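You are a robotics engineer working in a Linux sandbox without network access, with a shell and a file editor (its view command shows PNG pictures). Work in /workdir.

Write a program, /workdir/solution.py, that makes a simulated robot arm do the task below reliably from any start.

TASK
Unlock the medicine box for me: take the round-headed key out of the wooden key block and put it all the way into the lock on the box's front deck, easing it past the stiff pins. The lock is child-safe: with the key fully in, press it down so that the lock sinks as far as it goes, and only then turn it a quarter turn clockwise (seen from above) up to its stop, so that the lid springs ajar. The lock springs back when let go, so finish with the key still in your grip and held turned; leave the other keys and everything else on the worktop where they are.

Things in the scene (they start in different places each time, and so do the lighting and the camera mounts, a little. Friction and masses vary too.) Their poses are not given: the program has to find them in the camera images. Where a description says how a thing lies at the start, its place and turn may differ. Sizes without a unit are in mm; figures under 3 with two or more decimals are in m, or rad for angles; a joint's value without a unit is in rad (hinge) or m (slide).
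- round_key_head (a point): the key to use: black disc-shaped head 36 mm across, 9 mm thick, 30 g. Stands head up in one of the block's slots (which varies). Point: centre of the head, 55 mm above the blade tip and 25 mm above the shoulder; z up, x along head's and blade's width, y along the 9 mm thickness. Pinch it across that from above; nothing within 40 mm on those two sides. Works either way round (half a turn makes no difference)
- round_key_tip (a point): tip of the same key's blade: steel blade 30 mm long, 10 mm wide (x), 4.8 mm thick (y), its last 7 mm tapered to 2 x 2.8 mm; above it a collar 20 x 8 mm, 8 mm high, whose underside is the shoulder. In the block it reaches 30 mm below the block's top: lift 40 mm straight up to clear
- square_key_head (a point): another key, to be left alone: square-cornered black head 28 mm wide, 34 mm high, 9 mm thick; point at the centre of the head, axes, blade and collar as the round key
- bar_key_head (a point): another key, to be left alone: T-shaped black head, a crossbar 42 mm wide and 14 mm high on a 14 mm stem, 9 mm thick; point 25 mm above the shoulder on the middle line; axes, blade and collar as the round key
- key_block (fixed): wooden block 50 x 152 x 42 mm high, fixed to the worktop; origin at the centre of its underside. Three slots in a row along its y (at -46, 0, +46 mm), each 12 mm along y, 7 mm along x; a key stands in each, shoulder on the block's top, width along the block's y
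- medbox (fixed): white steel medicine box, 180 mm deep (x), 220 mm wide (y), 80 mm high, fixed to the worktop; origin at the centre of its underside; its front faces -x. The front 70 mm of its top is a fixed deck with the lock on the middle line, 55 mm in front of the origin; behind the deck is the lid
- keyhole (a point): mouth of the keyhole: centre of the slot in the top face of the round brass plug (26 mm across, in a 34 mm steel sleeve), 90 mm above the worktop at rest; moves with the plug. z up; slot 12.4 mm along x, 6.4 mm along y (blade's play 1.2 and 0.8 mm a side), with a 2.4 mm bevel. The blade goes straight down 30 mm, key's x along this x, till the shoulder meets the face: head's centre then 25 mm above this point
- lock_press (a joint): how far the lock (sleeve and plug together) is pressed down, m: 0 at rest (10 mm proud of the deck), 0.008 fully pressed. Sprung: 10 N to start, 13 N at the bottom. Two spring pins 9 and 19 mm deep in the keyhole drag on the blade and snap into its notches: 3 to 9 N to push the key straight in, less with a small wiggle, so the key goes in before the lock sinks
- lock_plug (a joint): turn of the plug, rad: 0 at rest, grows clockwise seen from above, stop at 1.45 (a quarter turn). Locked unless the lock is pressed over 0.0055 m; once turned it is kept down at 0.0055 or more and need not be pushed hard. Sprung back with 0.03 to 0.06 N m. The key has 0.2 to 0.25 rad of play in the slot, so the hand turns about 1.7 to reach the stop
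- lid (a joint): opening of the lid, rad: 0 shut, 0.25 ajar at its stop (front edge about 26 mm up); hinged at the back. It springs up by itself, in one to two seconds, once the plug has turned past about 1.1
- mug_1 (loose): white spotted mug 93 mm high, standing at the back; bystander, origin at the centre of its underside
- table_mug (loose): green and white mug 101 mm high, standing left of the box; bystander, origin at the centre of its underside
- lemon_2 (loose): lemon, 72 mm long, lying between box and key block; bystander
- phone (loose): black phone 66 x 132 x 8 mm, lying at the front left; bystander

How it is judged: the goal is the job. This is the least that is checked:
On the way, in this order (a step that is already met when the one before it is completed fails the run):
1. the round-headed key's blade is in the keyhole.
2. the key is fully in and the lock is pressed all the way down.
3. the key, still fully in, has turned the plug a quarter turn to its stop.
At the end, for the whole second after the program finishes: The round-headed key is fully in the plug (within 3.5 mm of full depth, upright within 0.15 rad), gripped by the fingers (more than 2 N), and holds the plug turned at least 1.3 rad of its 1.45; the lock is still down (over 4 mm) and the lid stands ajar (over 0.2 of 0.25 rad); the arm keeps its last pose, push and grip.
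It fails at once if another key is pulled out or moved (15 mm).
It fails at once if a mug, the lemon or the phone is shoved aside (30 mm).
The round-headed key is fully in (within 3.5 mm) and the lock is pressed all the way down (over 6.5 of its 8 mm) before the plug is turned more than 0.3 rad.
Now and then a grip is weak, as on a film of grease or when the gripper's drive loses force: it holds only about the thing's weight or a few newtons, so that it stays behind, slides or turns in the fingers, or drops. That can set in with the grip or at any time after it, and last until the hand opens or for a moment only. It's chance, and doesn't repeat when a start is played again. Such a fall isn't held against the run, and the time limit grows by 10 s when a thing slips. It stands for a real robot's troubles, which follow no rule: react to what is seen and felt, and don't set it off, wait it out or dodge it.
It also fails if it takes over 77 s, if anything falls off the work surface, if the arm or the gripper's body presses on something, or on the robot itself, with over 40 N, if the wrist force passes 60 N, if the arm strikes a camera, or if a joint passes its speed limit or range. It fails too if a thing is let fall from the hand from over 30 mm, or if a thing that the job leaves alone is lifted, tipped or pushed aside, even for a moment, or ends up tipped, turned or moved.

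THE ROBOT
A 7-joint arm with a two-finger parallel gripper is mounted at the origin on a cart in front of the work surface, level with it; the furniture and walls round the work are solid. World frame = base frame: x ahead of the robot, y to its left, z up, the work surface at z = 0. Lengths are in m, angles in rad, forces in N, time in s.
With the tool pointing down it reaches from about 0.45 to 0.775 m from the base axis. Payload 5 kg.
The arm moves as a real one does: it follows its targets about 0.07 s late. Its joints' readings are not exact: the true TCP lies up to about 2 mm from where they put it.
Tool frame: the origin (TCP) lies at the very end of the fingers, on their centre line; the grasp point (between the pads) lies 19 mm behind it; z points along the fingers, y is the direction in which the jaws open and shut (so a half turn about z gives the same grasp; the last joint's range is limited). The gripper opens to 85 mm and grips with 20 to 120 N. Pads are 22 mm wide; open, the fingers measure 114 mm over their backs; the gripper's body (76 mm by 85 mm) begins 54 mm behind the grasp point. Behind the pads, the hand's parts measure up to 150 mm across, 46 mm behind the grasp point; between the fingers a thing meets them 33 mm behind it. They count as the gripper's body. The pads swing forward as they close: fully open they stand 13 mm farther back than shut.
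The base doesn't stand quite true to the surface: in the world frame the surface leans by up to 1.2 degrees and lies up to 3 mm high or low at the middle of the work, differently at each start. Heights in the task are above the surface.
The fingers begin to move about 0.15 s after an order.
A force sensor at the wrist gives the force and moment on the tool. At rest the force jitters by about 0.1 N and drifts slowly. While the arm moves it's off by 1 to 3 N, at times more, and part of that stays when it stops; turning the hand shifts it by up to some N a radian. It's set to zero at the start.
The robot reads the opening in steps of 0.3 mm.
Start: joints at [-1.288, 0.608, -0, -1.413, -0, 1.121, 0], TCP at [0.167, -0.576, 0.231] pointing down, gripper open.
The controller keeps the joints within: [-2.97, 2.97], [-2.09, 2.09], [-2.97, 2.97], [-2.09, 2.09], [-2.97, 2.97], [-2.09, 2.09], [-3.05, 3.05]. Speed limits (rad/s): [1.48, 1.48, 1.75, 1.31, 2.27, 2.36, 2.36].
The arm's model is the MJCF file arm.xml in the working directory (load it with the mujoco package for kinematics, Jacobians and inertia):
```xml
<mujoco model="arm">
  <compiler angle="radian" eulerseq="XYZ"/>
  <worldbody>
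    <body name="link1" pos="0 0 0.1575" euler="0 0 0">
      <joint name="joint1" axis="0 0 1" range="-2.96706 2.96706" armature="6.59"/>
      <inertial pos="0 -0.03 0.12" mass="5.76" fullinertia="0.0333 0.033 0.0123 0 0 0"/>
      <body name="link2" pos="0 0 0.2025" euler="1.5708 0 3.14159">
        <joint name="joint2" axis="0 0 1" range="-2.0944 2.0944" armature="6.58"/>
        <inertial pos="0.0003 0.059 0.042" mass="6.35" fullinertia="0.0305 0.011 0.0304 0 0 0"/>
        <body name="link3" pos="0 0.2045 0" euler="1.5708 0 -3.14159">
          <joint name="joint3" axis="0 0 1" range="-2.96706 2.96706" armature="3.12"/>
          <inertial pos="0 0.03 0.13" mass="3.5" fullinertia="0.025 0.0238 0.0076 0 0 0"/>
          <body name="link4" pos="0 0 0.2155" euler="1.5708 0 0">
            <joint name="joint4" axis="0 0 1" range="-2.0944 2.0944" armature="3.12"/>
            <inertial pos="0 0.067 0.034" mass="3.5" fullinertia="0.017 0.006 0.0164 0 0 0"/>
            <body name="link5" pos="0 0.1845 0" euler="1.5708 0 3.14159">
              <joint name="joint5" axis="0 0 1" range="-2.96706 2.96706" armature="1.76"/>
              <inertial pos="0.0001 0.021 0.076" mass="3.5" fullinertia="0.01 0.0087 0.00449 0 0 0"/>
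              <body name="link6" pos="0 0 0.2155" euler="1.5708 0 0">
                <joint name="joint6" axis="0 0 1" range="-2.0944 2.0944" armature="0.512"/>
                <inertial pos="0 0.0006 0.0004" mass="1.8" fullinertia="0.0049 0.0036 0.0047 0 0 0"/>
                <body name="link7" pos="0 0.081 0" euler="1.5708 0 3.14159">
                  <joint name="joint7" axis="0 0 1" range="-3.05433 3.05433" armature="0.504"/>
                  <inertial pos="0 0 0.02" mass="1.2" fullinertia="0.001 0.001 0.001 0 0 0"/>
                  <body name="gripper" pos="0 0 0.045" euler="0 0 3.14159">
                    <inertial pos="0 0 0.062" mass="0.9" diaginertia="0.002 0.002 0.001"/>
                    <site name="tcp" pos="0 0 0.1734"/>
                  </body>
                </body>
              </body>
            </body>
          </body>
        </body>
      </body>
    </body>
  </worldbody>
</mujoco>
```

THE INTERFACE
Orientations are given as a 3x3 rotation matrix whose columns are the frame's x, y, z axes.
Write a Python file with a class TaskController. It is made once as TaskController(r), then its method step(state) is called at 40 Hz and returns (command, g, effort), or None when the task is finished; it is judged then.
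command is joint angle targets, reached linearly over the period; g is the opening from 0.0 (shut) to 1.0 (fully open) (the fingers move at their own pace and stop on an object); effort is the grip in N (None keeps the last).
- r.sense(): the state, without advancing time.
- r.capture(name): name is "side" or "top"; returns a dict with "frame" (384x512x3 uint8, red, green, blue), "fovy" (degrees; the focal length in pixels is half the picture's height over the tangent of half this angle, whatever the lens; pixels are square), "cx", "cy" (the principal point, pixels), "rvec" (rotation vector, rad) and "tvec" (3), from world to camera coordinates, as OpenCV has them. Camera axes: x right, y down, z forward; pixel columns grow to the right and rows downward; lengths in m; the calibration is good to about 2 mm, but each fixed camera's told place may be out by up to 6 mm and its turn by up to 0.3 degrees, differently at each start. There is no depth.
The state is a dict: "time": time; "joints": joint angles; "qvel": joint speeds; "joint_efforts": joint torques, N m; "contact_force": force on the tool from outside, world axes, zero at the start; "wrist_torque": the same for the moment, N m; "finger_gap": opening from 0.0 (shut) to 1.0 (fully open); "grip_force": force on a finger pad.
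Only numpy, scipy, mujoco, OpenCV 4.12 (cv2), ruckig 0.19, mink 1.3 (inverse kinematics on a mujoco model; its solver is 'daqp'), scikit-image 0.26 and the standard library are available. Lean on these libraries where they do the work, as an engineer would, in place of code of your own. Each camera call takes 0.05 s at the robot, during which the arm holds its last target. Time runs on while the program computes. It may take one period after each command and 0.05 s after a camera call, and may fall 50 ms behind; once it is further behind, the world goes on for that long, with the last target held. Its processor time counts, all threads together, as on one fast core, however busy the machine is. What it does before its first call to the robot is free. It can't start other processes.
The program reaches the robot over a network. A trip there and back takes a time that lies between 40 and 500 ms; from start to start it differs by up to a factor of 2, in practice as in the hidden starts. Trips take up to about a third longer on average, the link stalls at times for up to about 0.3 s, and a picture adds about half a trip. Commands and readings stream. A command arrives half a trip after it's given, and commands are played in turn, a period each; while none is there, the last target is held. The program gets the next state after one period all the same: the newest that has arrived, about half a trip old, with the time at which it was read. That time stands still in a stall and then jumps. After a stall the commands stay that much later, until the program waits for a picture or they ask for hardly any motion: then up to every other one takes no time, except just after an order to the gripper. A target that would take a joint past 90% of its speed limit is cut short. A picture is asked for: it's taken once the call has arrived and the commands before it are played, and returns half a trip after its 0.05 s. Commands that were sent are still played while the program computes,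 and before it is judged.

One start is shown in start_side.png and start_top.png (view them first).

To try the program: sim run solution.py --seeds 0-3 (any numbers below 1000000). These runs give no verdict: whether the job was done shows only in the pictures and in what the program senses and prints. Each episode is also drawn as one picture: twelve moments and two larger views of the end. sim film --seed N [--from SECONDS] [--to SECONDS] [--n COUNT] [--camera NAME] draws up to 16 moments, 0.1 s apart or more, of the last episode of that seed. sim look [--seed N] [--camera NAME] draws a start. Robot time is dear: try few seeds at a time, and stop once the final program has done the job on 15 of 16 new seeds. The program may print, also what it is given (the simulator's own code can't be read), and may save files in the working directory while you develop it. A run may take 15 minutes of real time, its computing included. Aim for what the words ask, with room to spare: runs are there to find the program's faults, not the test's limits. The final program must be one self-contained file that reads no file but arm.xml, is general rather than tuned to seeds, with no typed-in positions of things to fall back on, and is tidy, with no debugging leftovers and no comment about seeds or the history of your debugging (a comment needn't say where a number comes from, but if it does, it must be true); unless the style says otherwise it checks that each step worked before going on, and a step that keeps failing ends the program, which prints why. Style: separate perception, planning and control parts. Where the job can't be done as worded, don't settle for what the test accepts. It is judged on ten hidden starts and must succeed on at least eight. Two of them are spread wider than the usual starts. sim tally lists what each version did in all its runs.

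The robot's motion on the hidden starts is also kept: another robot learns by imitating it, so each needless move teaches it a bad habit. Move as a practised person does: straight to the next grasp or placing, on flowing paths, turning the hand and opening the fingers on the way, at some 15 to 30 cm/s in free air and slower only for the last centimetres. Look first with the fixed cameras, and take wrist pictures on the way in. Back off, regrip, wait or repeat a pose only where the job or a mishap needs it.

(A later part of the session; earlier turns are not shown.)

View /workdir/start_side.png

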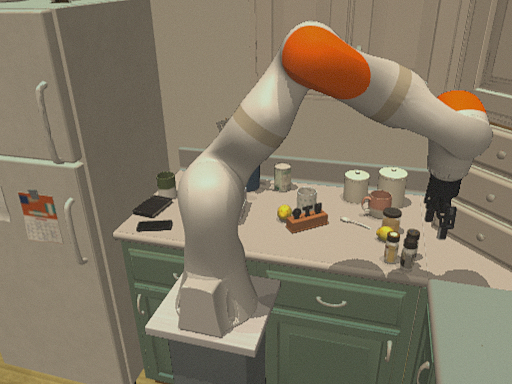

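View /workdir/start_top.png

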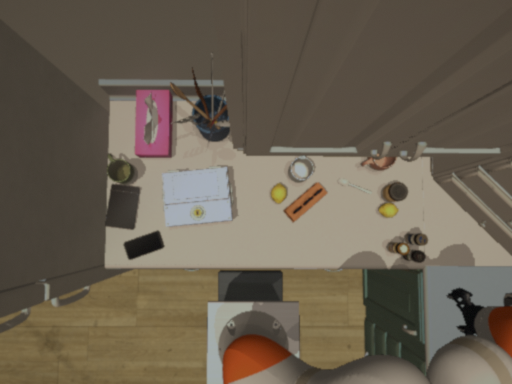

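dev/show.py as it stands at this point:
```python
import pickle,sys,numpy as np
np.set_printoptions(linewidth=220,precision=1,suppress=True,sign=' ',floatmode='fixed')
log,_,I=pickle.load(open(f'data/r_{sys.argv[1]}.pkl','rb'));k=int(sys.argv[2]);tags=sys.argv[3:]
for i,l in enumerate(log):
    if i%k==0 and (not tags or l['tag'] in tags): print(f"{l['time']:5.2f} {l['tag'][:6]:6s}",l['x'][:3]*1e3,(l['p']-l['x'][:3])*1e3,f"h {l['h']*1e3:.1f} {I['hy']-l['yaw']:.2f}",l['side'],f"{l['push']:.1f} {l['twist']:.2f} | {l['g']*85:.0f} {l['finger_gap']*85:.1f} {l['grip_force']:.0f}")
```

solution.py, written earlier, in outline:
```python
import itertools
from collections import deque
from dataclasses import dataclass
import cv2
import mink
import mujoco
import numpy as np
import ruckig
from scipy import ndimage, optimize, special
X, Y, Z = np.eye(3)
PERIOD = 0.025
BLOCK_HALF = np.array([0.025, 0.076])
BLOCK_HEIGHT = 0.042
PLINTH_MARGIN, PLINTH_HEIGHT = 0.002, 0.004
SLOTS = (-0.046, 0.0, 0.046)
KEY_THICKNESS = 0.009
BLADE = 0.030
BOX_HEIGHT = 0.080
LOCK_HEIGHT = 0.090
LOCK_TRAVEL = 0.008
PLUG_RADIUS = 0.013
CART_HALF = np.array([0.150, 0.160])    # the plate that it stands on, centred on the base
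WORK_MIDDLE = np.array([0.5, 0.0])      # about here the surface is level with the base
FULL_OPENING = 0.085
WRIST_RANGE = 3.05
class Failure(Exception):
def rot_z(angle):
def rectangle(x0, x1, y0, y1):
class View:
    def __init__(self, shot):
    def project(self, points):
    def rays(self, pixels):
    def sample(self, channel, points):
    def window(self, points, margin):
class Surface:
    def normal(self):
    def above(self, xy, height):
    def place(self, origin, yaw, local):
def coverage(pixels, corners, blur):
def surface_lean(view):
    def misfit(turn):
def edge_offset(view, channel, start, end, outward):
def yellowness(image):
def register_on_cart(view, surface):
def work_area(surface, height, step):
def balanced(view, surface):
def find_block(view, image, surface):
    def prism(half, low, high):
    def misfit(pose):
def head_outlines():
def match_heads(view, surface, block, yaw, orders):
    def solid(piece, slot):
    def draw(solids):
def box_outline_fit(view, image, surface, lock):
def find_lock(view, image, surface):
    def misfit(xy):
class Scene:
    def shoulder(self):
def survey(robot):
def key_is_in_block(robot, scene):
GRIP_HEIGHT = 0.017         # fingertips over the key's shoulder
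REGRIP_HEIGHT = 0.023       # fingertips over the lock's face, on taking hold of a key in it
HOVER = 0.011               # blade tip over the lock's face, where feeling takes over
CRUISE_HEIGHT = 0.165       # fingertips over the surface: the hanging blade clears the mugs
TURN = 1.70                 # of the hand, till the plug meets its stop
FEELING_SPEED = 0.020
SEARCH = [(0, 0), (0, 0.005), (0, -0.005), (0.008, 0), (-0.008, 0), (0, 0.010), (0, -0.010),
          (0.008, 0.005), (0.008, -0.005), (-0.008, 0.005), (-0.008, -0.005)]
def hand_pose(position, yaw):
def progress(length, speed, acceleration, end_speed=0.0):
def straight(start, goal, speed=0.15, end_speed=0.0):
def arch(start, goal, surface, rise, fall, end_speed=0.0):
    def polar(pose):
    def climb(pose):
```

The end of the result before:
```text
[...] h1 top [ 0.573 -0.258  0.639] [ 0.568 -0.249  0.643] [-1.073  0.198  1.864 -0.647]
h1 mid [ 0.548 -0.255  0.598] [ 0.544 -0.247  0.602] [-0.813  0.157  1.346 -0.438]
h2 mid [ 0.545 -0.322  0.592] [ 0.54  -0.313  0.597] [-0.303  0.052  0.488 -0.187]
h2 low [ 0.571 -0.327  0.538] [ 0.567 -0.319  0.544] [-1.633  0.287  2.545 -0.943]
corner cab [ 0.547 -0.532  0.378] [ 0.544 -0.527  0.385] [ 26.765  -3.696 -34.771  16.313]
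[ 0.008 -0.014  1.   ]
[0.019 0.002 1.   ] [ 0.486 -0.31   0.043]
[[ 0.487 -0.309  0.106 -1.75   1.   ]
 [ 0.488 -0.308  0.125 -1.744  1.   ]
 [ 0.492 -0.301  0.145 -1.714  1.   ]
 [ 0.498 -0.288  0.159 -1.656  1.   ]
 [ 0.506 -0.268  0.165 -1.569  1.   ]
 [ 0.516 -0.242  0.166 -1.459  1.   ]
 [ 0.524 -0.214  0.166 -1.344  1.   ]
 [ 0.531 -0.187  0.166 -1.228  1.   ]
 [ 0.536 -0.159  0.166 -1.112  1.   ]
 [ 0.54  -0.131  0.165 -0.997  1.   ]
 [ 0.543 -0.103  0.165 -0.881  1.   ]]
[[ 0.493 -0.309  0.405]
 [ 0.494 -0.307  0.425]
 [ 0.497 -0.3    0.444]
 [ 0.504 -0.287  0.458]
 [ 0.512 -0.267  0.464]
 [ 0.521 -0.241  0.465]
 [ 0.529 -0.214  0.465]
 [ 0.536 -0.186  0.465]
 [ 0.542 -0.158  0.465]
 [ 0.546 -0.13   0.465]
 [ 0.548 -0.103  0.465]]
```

```bash
cd /workdir; python dev/show.py 466762 3 close_on_key press_home turn; python dev/show.py 367716 2 close_on_key; python dev/show.py 367716 3 turn | head -36
```

```bash
cd /workdir; python - <<'E'
import sys;sys.path.insert(0,'.')
from solution import *
import pickle
out=[];fr=[]
for k in (419047,466762,367716):
    log,shots,I=pickle.load(open(f'data/r_{k}.pkl','rb'))
    T=View(shots[0][1]);S=View(shots[-1][1]);sf=Surface(surface_lean(S));u,v=T.project(I['lock']+[.05,0,0]).astype(int)
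    r=[cv2.resize(shots[i][1]['frame'][v-45:v+35,u-50:u+50],None,fx=5,fy=5,interpolation=2) for i in(0,-2)]
    u,v=S.project(I['lock']+[.05,-.1,0]).astype(int)
    r+=[cv2.resize(shots[i][1]['frame'][v-20:v+20,u-25:u+25],None,fx=10,fy=10,interpolation=2) for i in(1,-1)]
    out.append(np.hstack(r))
    y,z=np.meshgrid(np.arange(.15,-.65,-.0005),np.arange(.55,.40,-.0005))
    fr.append(S.sample(S.image,sf.place(np.array([.5,0,0]),0.,np.stack([y*0+.07,y,z],-1))))
f=lambda a:np.clip((a-np.percentile(a,2))*255/(np.percentile(a,97)-np.percentile(a,2)),0,255).astype('u1')
F=np.vstack([f(cv2.GaussianBlur(a,(0,0),8,sigmaY=1)) for a in fr]);F[::100,::8]=255
cv2.imwrite('/tmp/z.png',np.vstack(out)[:,:,::-1]);cv2.imwrite('/tmp/z2.png',F[:,:,::-1])
E
```

View /tmp/z.png

View /tmp/z2.png

```text
 3.29 close_ [ 480.3 -207.3   55.1] [-0.1  0.0  1.7] h -29.2 1.62 [-0.0  0.0] -0.2 -0.00 | 0 34.0 0
 3.38 close_ [ 480.3 -207.3   55.1] [-0.1  0.0  0.0] h -30.9 1.62 [ 0.0  0.0] 0.9 0.01 | 0 34.0 0
 3.45 close_ [ 480.3 -207.3   55.1] [-0.1  0.0 -0.1] h -31.0 1.62 [ 0.0  0.0] 0.8 0.01 | 0 30.4 0
 3.52 close_ [ 480.3 -207.3   55.1] [ 0.0 -0.0 -0.0] h -31.0 1.62 [ 0.1  0.1] 0.2 0.01 | 0 19.6 0
 3.61 close_ [ 480.5 -207.4   55.1] [-0.0  0.0 -0.0] h -31.0 1.62 [ 6.7 -1.4] 1.3 -0.04 | 0 7.7 60
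 3.67 close_ [ 480.7 -207.4   55.1] [-0.1 -0.0  0.1] h -30.9 1.62 [ 3.3 -0.9] -0.4 -0.03 | 0 7.7 61
 6.38 press_ [ 445.6  189.4  149.6] [-0.1 -0.0  4.2] h 60.7 -0.00 [ 0.1 -0.3] -1.1 0.00 | 0 7.7 61
 6.45 press_ [ 445.6  189.4  148.1] [-0.1 -0.1  3.5] h 58.5 -0.00 [ 0.0 -0.1] 0.3 -0.01 | 0 7.7 61
 6.53 press_ [ 445.6  189.5  146.6] [-0.0 -0.1  3.5] h 57.0 -0.00 [-0.0 -0.0] 0.1 -0.02 | 0 7.7 61
 6.60 press_ [ 445.6  189.5  145.1] [-0.0 -0.1  3.5] h 55.5 0.00 [-0.0 -0.0] 0.3 -0.02 | 0 7.7 61
 6.67 press_ [ 445.6  189.5  143.6] [-0.1 -0.1  3.5] h 54.0 0.00 [ 0.0  0.0] -0.1 -0.02 | 0 7.7 61
 6.75 press_ [ 445.6  189.6  142.1] [-0.0 -0.1  3.5] h 52.5 0.00 [-0.0 -0.0] 0.0 0.01 | 0 7.7 61
 6.83 press_ [ 445.6  189.6  140.6] [-0.0 -0.1  3.5] h 51.0 0.00 [-0.1  0.0] 0.3 0.01 | 0 7.7 61
 6.90 press_ [ 445.6  189.6  139.1] [-0.0 -0.1  3.5] h 49.5 0.00 [-0.0 -0.0] 0.3 0.00 | 0 7.7 61
 6.98 press_ [ 445.7  189.6  137.6] [-0.0 -0.1  3.3] h 47.8 0.00 [-0.0 -0.0] 0.3 0.00 | 0 7.7 61
 7.05 press_ [ 445.7  189.7  136.1] [-0.1 -0.1  3.5] h 46.5 0.00 [-0.0  0.0] 0.2 -0.00 | 0 7.7 61
 7.12 press_ [ 445.7  189.7  134.6] [-0.0 -0.1  3.5] h 45.0 0.00 [ 0.0  0.0] 0.3 0.00 | 0 7.7 61
 7.20 press_ [ 445.7  189.7  133.1] [-0.1 -0.1  3.5] h 43.5 0.00 [ 0.0  0.4] 0.7 0.01 | 0 7.7 61
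 7.28 press_ [ 445.7  189.8  131.6] [ 0.0 -0.0  3.6] h 42.1 -0.00 [ 0.6  3.0] 1.8 0.01 | 0 7.7 61
 7.35 press_ [ 445.8  190.1  130.1] [ 0.1 -0.1  3.6] h 40.6 -0.00 [ 0.9  4.7] 1.9 -0.00 | 0 7.7 62
 7.42 press_ [ 445.8  190.4  128.9] [ 0.1 -0.3  3.4] h 39.1 -0.00 [ 1.1  5.6] 2.3 0.01 | 0 7.7 62
 7.50 press_ [ 445.9  190.7  127.6] [ 0.1 -0.3  3.2] h 37.7 -0.00 [ 2.1  5.1] 3.2 -0.00 | 0 7.7 62
 7.58 press_ [ 446.2  191.0  126.3] [ 0.1 -0.2  3.1] h 36.3 -0.00 [ 4.9  3.3] 5.7 -0.02 | 0 7.7 62
 7.66 press_ [ 446.6  191.2  125.1] [-0.0 -0.3  3.0] h 35.0 0.00 [ 5.9  2.2] 2.2 -0.03 | 0 7.7 62
 7.72 press_ [ 446.9  191.3  123.9] [-0.2 -0.2  3.1] h 33.9 0.00 [ 5.3  1.1] 1.3 -0.01 | 0 7.7 62
 7.79 press_ [ 447.1  191.3  122.4] [-0.2 -0.1  3.4] h 32.7 0.00 [ 4.0  0.2] 1.1 -0.00 | 0 7.7 61
 7.88 press_ [ 447.2  191.4  120.9] [-0.0 -0.1  3.5] h 31.3 0.00 [ 2.0 -0.2] 2.3 0.00 | 0 7.7 62
 7.96 press_ [ 447.2  191.4  119.4] [ 0.0 -0.0  3.4] h 29.8 0.00 [ 1.2 -0.1] 2.1 0.00 | 0 7.7 62
 8.03 press_ [ 447.3  191.4  117.9] [ 0.0 -0.0  3.4] h 28.3 0.00 [ 1.6 -0.3] 0.8 0.01 | 0 7.7 61
 8.09 press_ [ 447.4  191.4  116.4] [ 0.0 -0.0  3.8] h 27.1 0.00 [ 1.6 -0.2] 1.2 -0.01 | 0 7.7 61
 8.17 press_ [ 447.4  191.4  114.9] [-0.0 -0.0  3.7] h 25.6 0.00 [ 1.4 -0.2] 1.1 0.00 | 0 7.7 61
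 8.25 press_ [ 447.5  191.5  113.4] [-0.0 -0.0  3.6] h 23.9 0.00 [ 0.7 -0.0] 2.3 0.00 | 0 7.7 62
 8.33 press_ [ 447.5  191.5  111.9] [ 0.0 -0.0  3.4] h 22.2 0.00 [ 0.2  0.0] 2.9 0.02 | 0 7.7 62
 8.41 press_ [ 447.5  191.5  110.4] [ 0.1 -0.0  3.4] h 20.8 0.00 [ 0.1  0.1] 2.5 0.01 | 0 7.7 62
 8.48 press_ [ 447.5  191.5  108.9] [ 0.1 -0.0  3.4] h 19.3 0.00 [ 0.2  0.3] 1.3 0.02 | 0 7.7 62
 8.55 press_ [ 447.5  191.6  107.4] [ 0.0 -0.0  3.6] h 17.9 -0.00 [ 0.6  0.5] 0.3 0.01 | 0 7.7 61
 8.62 press_ [ 447.5  191.6  105.9] [ 0.1  0.0  3.6] h 16.4 -0.00 [ 0.6  0.6] 1.3 0.02 | 0 7.7 62
 8.70 press_ [ 447.5  191.6  104.4] [ 0.1  0.0  3.6] h 15.0 -0.00 [-0.5  0.1] 9.4 0.02 | 0 7.7 63
 8.78 press_ [ 447.6  191.7  102.9] [ 0.1 -0.0  3.5] h 13.4 0.00 [-0.9  0.0] 9.9 0.03 | 0 7.7 63
 8.85 press_ [ 447.6  191.7  101.8] [ 0.2 -0.0  3.4] h 12.1 0.00 [-1.1 -0.1] 10.7 0.01 | 0 7.7 63
 8.93 press_ [ 447.6  191.7  101.4] [ 0.2  0.0  2.3] h 10.6 -0.00 [-1.3 -0.1] 11.0 0.03 | 0 7.7 63
 9.00 press_ [ 447.6  191.7  101.2] [ 0.2  0.1  1.1] h 9.3 0.00 [-1.2 -0.1] 11.4 0.03 | 0 7.7 63
 9.07 press_ [ 447.6  191.7  101.1] [ 0.2  0.0  0.6] h 8.6 0.00 [-1.2 -0.2] 11.8 0.02 | 0 7.7 63
 9.15 press_ [ 447.6  191.7  100.9] [ 0.2  0.1  0.6] h 8.4 0.00 [-1.3 -0.3] 11.8 0.02 | 0 7.7 63
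 9.22 press_ [ 447.6  191.7  100.8] [ 0.2  0.1  0.6] h 8.3 0.00 [-1.4 -0.2] 11.8 0.02 | 0 7.7 63
 9.30 press_ [ 447.6  191.7  100.6] [ 0.2  0.1  0.6] h 8.1 0.00 [-1.5 -0.3] 11.9 0.02 | 0 7.7 63
 9.38 press_ [ 447.6  191.7  100.5] [ 0.2  0.1  0.6] h 8.0 0.00 [-1.4 -0.3] 12.1 0.03 | 0 7.7 63
 9.45 press_ [ 447.6  191.7  100.3] [ 0.2  0.0  0.6] h 7.8 0.00 [-1.5 -0.3] 12.1 0.02 | 0 7.7 63
 9.53 press_ [ 447.6  191.7  100.2] [ 0.2  0.1  0.6] h 7.7 0.00 [-1.5 -0.3] 12.2 0.02 | 0 7.7 63
 9.61 press_ [ 447.6  191.7  100.0] [ 0.2  0.1  0.6] h 7.5 0.00 [-1.5 -0.3] 12.4 0.02 | 0 7.7 63
 9.62 press_ [ 447.6  191.7   99.9] [ 0.2  0.1  0.7] h 7.5 0.00 [-1.5 -0.3] 12.3 0.03 | 0 7.7 63
 9.74 press_ [ 447.6  191.7   99.7] [ 0.2  0.1  0.6] h 7.3 0.00 [-1.5 -0.3] 12.3 0.01 | 0 7.7 63
 9.82 press_ [ 447.6  191.7   99.6] [ 0.2  0.1  0.7] h 7.2 0.00 [-1.6 -0.4] 12.6 0.02 | 0 7.7 63
 9.90 turn   [ 447.6  191.7   99.5] [ 0.2  0.1  0.6] h 7.1 0.00 [-2.4 -0.7] 18.5 0.02 | 0 7.7 64
 9.98 turn   [ 447.6  191.7   99.6] [ 0.3  0.1  0.4] h 6.9 0.00 [-3.0 -1.0] 22.1 0.04 | 0 7.7 64
10.04 turn   [ 447.6  191.7   99.7] [ 0.3  0.1  0.3] h 6.9 0.00 [-3.3 -1.2] 24.1 0.02 | 0 7.7 65
10.12 turn   [ 447.6  191.7   99.7] [ 0.2  0.1  0.3] h 6.9 0.00 [-3.2 -1.2] 21.4 0.06 | 0 7.7 64
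10.20 turn   [ 447.6  191.7   99.7] [ 0.2  0.1  0.3] h 6.9 0.01 [-3.2 -1.3] 19.9 0.08 | 0 7.7 64
10.28 turn   [ 447.5  191.7   99.8] [ 0.2  0.1  0.3] h 7.0 0.05 [-3.4 -1.5] 19.2 0.07 | 0 7.7 64
10.36 turn   [ 447.5  191.7   99.8] [ 0.3  0.1  0.3] h 7.0 0.11 [-2.8  0.1] 18.3 0.06 | 0 7.7 64
10.43 turn   [ 447.5  191.7   99.8] [ 0.3  0.2  0.3] h 7.0 0.18 [-2.1  0.8] 17.0 0.05 | 0 7.7 64
10.51 turn   [ 447.5  191.7   99.8] [ 0.3  0.2  0.4] h 7.0 0.28 [-2.0  0.5] 16.7 0.06 | 0 7.7 64
10.57 turn   [ 447.5  191.7   99.8] [ 0.2  0.2  0.3] h 7.0 0.37 [-2.7 -0.2] 16.7 0.08 | 0 7.7 64
10.66 turn   [ 447.4  191.6   99.8] [ 0.2  0.1  0.3] h 7.0 0.49 [-3.9 -1.8] 17.4 0.12 | 0 7.7 64
10.72 turn   [ 447.3  191.5   99.8] [ 0.3  0.0  0.3] h 7.0 0.58 [-4.8 -3.4] 19.1 0.14 | 0 7.7 64
10.80 turn   [ 447.1  191.4   99.8] [ 0.4  0.2  0.3] h 7.0 0.69 [-3.7 -5.8] 19.4 0.16 | 0 7.7 64
10.88 turn   [ 447.0  191.1   99.8] [ 0.4  0.2  0.3] h 7.0 0.79 [-3.0 -7.1] 19.2 0.14 | 0 7.7 64
10.96 turn   [ 446.9  190.9   99.8] [ 0.4  0.2  0.3] h 7.1 0.91 [-3.6 -6.2] 19.2 0.16 | 0 7.7 64
11.03 turn   [ 446.9  190.4   99.8] [ 0.4  0.4  0.3] h 7.1 1.01 [-0.2 -8.8] 16.6 0.09 | 0 7.7 64
11.10 turn   [ 446.9  190.2   99.8] [ 0.3  0.4  0.3] h 7.0 1.10 [-1.1 -7.6] 16.8 0.09 | 0 7.7 64
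11.18 turn   [ 446.8  190.0   99.8] [ 0.3  0.3  0.3] h 7.0 1.21 [-2.1 -5.2] 16.2 0.11 | 0 7.7 64
11.25 turn   [ 446.7  190.0   99.8] [ 0.2  0.2  0.3] h 7.0 1.31 [-3.9 -3.1] 16.4 0.11 | 0 7.7 64
11.33 turn   [ 446.5  189.9   99.8] [ 0.2  0.1  0.3] h 7.0 1.42 [-5.9 -1.0] 17.2 0.13 | 0 7.7 64
11.41 turn   [ 446.3  189.9   99.8] [ 0.3  0.1  0.3] h 7.0 1.51 [-6.9  0.3] 18.8 0.14 | 0 7.7 64
11.47 turn   [ 446.0  189.9   99.8] [ 0.4  0.1  0.3] h 7.0 1.57 [-6.9  0.9] 18.3 0.16 | 0 7.7 64
11.56 turn   [ 445.8  189.9   99.8] [ 0.4  0.1  0.3] h 7.0 1.62 [-5.8  1.5] 17.3 0.16 | 0 7.7 64
11.62 turn   [ 445.7  190.0   99.8] [ 0.3  0.1  0.3] h 7.0 1.65 [-4.9  1.6] 16.1 0.17 | 0 7.7 64
11.71 turn   [ 445.6  190.0   99.8] [ 0.3  0.1  0.3] h 7.0 1.68 [-4.0  1.5] 15.9 0.13 | 0 7.7 64
11.78 turn   [ 445.5  190.1   99.8] [ 0.3  0.2  0.3] h 7.1 1.70 [-3.9  1.6] 15.9 0.15 | 0 7.7 64
11.85 turn   [ 445.4  190.1   99.8] [ 0.3  0.1  0.3] h 7.0 1.70 [-3.2  1.3] 15.7 0.15 | 0 7.7 64
11.93 turn   [ 445.4  190.1   99.8] [ 0.3  0.2  0.3] h 7.0 1.70 [-2.4  0.8] 15.2 0.16 | 0 7.7 63
12.00 turn   [ 445.4  190.1   99.8] [ 0.2  0.2  0.3] h 7.0 1.70 [-2.0  0.6] 15.0 0.14 | 0 7.7 63
12.07 turn   [ 445.4  190.1   99.8] [ 0.2  0.2  0.3] h 7.0 1.70 [-1.8  0.4] 15.0 0.15 | 0 7.7 63
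12.14 turn   [ 445.4  190.1   99.8] [ 0.2  0.2  0.3] h 7.0 1.70 [-1.9  0.5] 15.1 0.15 | 0 7.7 63
12.23 turn   [ 445.4  190.1   99.8] [ 0.2  0.2  0.3] h 7.0 1.70 [-2.0  0.5] 15.3 0.15 | 0 7.7 63
12.31 turn   [ 445.4  190.1   99.8] [ 0.2  0.2  0.3] h 7.0 1.70 [-1.9  0.5] 15.3 0.16 | 0 7.7 63
12.38 turn   [ 445.4  190.1   99.8] [ 0.2  0.2  0.3] h 7.0 1.70 [-1.9  0.5] 15.5 0.14 | 0 7.7 63
12.45 turn   [ 445.4  190.1   99.8] [ 0.2  0.2  0.3] h 7.0 1.70 [-2.0  0.5] 15.5 0.15 | 0 7.7 63
12.53 turn   [ 445.4  190.1   99.8] [ 0.2  0.2  0.3] h 7.0 1.70 [-2.0  0.4] 15.6 0.15 | 0 7.7 63
12.61 turn   [ 445.4  190.1   99.8] [ 0.2  0.2  0.3] h 7.0 1.70 [-2.0  0.4] 15.5 0.14 | 0 7.7 63
12.68 turn   [ 445.4  190.1   99.8] [ 0.2  0.1  0.3] h 7.0 1.70 [-2.0  0.5] 15.6 0.14 | 0 7.7 63
12.75 turn   [ 445.4  190.1   99.8] [ 0.2  0.2  0.3] h 7.0 1.70 [-1.9  0.5] 15.6 0.14 | 0 7.7 63
12.82 turn   [ 445.4  190.1   99.8] [ 0.2  0.2  0.3] h 7.0 1.70 [-2.0  0.5] 15.7 0.15 | 0 7.7 63
12.91 turn   [ 445.4  190.1   99.8] [ 0.2  0.2  0.3] h 7.0 1.70 [-2.0  0.5] 15.6 0.14 | 0 7.7 63
12.98 turn   [ 445.4  190.1   99.8] [ 0.2  0.1  0.3] h 7.0 1.70 [-2.0  0.5] 15.5 0.13 | 0 7.7 63
13.05 turn   [ 445.4  190.1   99.8] [ 0.2  0.2  0.3] h 7.0 1.70 [-2.0  0.5] 15.6 0.15 | 0 7.7 63
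13.12 turn   [ 445.4  190.1   99.8] [ 0.2  0.2  0.3] h 7.0 1.70 [-1.9  0.5] 15.6 0.13 | 0 7.7 63
13.20 turn   [ 445.4  190.1   99.8] [ 0.2  0.2  0.3] h 7.0 1.70 [-2.0  0.5] 15.6 0.13 | 0 7.7 63
13.28 turn   [ 445.4  190.1   99.8] [ 0.2  0.2  0.3] h 7.0 1.70 [-2.0  0.5] 15.8 0.15 | 0 7.7 63
13.35 turn   [ 445.4  190.1   99.8] [ 0.2  0.2  0.3] h 7.0 1.70 [-2.0  0.4] 15.6 0.13 | 0 7.7 64
13.43 turn   [ 445.4  190.1   99.8] [ 0.2  0.2  0.3] h 7.0 1.70 [-2.0  0.5] 15.7 0.15 | 0 7.7 63
13.51 turn   [ 445.4  190.1   99.8] [ 0.2  0.2  0.3] h 7.0 1.70 [-2.0  0.5] 15.7 0.15 | 0 7.7 64
 3.35 close_ [ 464.4 -202.7   58.3] [-0.2  0.1  4.9] h -26.1 1.90 [-0.0  0.0] -0.6 0.00 | 0 34.0 0
 3.39 close_ [ 464.4 -202.7   58.3] [-0.2  0.1  2.4] h -28.5 1.90 [ 0.0  0.0] -0.3 -0.00 | 0 34.0 0
 3.44 close_ [ 464.4 -202.7   58.3] [-0.1  0.1  0.8] h -30.2 1.90 [ 0.1  0.1] 0.4 -0.00 | 0 34.0 0
 3.50 close_ [ 464.4 -202.7   58.3] [-0.1  0.1  0.0] h -30.9 1.90 [ 0.0 -0.0] 0.8 0.00 | 0 34.0 0
 3.54 close_ [ 464.4 -202.7   58.3] [-0.0  0.0 -0.0] h -31.0 1.90 [ 0.0 -0.0] 1.0 -0.01 | 0 33.5 0
 3.60 close_ [ 464.4 -202.7   58.3] [-0.0  0.0 -0.0] h -31.0 1.90 [ 0.0 -0.0] 0.7 0.00 | 0 25.8 0
 3.65 close_ [ 464.4 -202.7   58.3] [-0.0  0.0 -0.0] h -31.0 1.90 [-0.0 -0.0] 0.5 0.01 | 0 18.2 0
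 3.70 close_ [ 464.4 -202.7   58.3] [ 0.0  0.0 -0.0] h -31.0 1.90 [ 0.1 -0.1] 0.5 0.00 | 0 10.8 0
 3.73 close_ [ 465.1 -202.9   58.3] [-0.1 -0.0  0.1] h -30.9 1.90 [11.8 -3.1] -0.5 -0.03 | 0 7.7 60
 3.80 close_ [ 465.5 -203.0   58.3] [-0.2  0.0  0.2] h -30.8 1.90 [ 8.3 -2.3] -1.3 -0.01 | 0 7.7 59
 3.85 close_ [ 465.7 -203.0   58.3] [-0.4  0.1  0.2] h -30.8 1.90 [ 8.2 -2.2] -1.3 -0.03 | 0 7.7 59
 3.90 close_ [ 465.8 -203.1   58.3] [-0.5  0.1  0.2] h -30.8 1.90 [ 7.4 -2.2] -0.9 -0.02 | 0 7.7 59
 3.95 close_ [ 465.9 -203.1   58.3] [-0.3  0.0  0.2] h -30.8 1.90 [ 4.1 -1.4] 1.0 -0.02 | 0 7.7 59
 9.70 turn   [ 408.0  120.9  100.8] [ 0.3  0.1  0.6] h 13.1 0.00 [-1.4  0.0] 18.0 0.02 | 0 7.4 67
 9.78 turn   [ 408.0  120.9  100.9] [ 0.3  0.1  0.4] h 13.0 -0.00 [-2.0 -0.2] 21.9 0.01 | 0 7.4 67
 9.85 turn   [ 408.0  120.9  101.0] [ 0.4  0.1  0.3] h 12.9 -0.00 [-2.5 -0.4] 25.7 -0.01 | 0 7.4 68
 9.93 turn   [ 408.0  120.9  101.0] [ 0.3  0.1  0.2] h 12.9 0.00 [-2.6 -0.4] 24.7 0.01 | 0 7.4 68
10.00 turn   [ 408.0  120.9  101.0] [ 0.3  0.1  0.3] h 13.0 0.01 [-2.4 -0.9] 22.1 0.04 | 0 7.4 68
10.07 turn   [ 408.0  120.9  101.0] [ 0.3  0.1  0.3] h 13.0 0.03 [-1.9  0.1] 20.6 0.04 | 0 7.4 67
10.14 turn   [ 408.0  120.9  101.1] [ 0.3  0.2  0.3] h 13.0 0.07 [-1.9  1.4] 20.0 0.04 | 0 7.4 67
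10.22 turn   [ 407.9  121.0  101.1] [ 0.4  0.1  0.3] h 13.0 0.14 [-1.7  3.3] 19.1 0.06 | 0 7.4 67
10.30 turn   [ 407.8  121.3  101.1] [ 0.5  0.0  0.3] h 13.0 0.23 [-1.8  5.0] 18.6 0.08 | 0 7.4 67
10.38 turn   [ 407.8  121.4  101.1] [ 0.6 -0.1  0.3] h 13.0 0.33 [-1.9  4.7] 18.1 0.08 | 0 7.4 67
10.44 turn   [ 407.8  121.5  101.1] [ 0.5 -0.1  0.3] h 13.0 0.42 [-1.7  4.1] 17.2 0.10 | 0 7.4 67
10.53 turn   [ 407.7  121.5  101.1] [ 0.4  0.0  0.3] h 13.0 0.53 [-1.1  1.9] 17.6 0.10 | 0 7.4 67
10.60 turn   [ 407.7  121.5  101.1] [ 0.4  0.1  0.3] h 13.1 0.64 [-0.9  0.7] 17.8 0.13 | 0 7.4 67
10.68 turn   [ 407.7  121.5  101.1] [ 0.4  0.1  0.3] h 13.1 0.74 [ 0.4 -0.5] 17.0 0.12 | 0 7.4 67
10.75 turn   [ 408.0  121.3  101.1] [ 0.3  0.3  0.3] h 13.1 0.85 [ 3.3 -2.6] 16.1 0.10 | 0 7.4 67
10.82 turn   [ 408.2  121.1  101.1] [ 0.2  0.4  0.4] h 13.1 0.95 [ 3.7 -3.5] 16.2 0.08 | 0 7.4 67
10.90 turn   [ 408.4  120.9  101.1] [ 0.1  0.5  0.4] h 13.1 1.06 [ 3.8 -4.3] 15.8 0.06 | 0 7.4 67
10.97 turn   [ 408.5  120.9  101.1] [ 0.2  0.4  0.4] h 13.1 1.16 [ 2.2 -3.5] 16.7 0.06 | 0 7.4 67
11.05 turn   [ 408.5  120.8  101.2] [ 0.3  0.3  0.3] h 13.1 1.27 [ 1.0 -2.6] 17.3 0.08 | 0 7.4 67
11.08 turn   [ 408.5  120.8  101.1] [ 0.3  0.2  0.3] h 13.1 1.31 [ 0.5 -2.1] 16.1 0.06 | 0 7.4 67
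11.19 turn   [ 408.5  120.8  101.1] [ 0.3  0.1  0.3] h 13.1 1.45 [-1.2 -0.7] 17.7 0.07 | 0 7.4 67
11.28 turn   [ 408.5  120.8  101.2] [ 0.3  0.1  0.3] h 13.1 1.51 [-1.6 -0.4] 17.5 0.07 | 0 7.4 67
11.35 turn   [ 408.5  120.8  101.2] [ 0.2  0.1  0.3] h 13.1 1.56 [-1.8 -0.3] 18.2 0.06 | 0 7.4 67
11.43 turn   [ 408.5  120.8  101.2] [ 0.2  0.1  0.3] h 13.1 1.61 [-2.1 -0.0] 18.1 0.07 | 0 7.4 67
11.50 turn   [ 408.5  120.8  101.2] [ 0.2  0.1  0.3] h 13.1 1.64 [-2.3 -0.1] 18.0 0.07 | 0 7.4 67
11.57 turn   [ 408.5  120.8  101.2] [ 0.2  0.1  0.3] h 13.1 1.67 [-2.4 -0.1] 18.3 0.08 | 0 7.4 67
11.65 turn   [ 408.5  120.8  101.2] [ 0.2  0.1  0.3] h 13.0 1.70 [-2.5 -0.0] 18.3 0.10 | 0 7.4 67
11.72 turn   [ 408.5  120.8  101.2] [ 0.2  0.1  0.3] h 13.1 1.73 [-2.7 -0.3] 18.3 0.15 | 0 7.4 67
11.79 turn   [ 408.5  120.8  101.2] [ 0.2  0.1  0.3] h 13.1 1.76 [-2.9  0.4] 18.4 0.20 | 0 7.4 67
11.88 turn   [ 408.5  120.8  101.2] [ 0.2  0.1  0.3] h 13.1 1.79 [-2.4 -0.3] 18.3 0.27 | 0 7.4 67
11.95 turn   [ 408.5  120.8  101.2] [ 0.2  0.1  0.3] h 13.1 1.82 [-2.6 -0.9] 18.6 0.32 | 0 7.4 67
12.02 turn   [ 408.5  120.8  101.2] [ 0.2  0.1  0.3] h 13.1 1.84 [-1.9 -2.3] 18.7 0.33 | 0 7.4 67
12.10 turn   [ 408.5  120.8  101.2] [ 0.2  0.1  0.3] h 13.1 1.84 [-2.4  0.2] 18.9 0.33 | 0 7.4 67
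12.18 turn   [ 408.4  120.8  101.2] [ 0.2  0.0  0.3] h 13.1 1.84 [-3.1  1.7] 20.0 0.32 | 0 7.4 67
12.25 turn   [ 408.4  120.8  101.2] [ 0.2  0.1  0.3] h 13.1 1.84 [-2.5  0.3] 18.7 0.34 | 0 7.4 67
12.32 turn   [ 408.4  120.8  101.2] [ 0.2  0.1  0.3] h 13.1 1.84 [-2.6  0.5] 18.8 0.33 | 0 7.4 67
```

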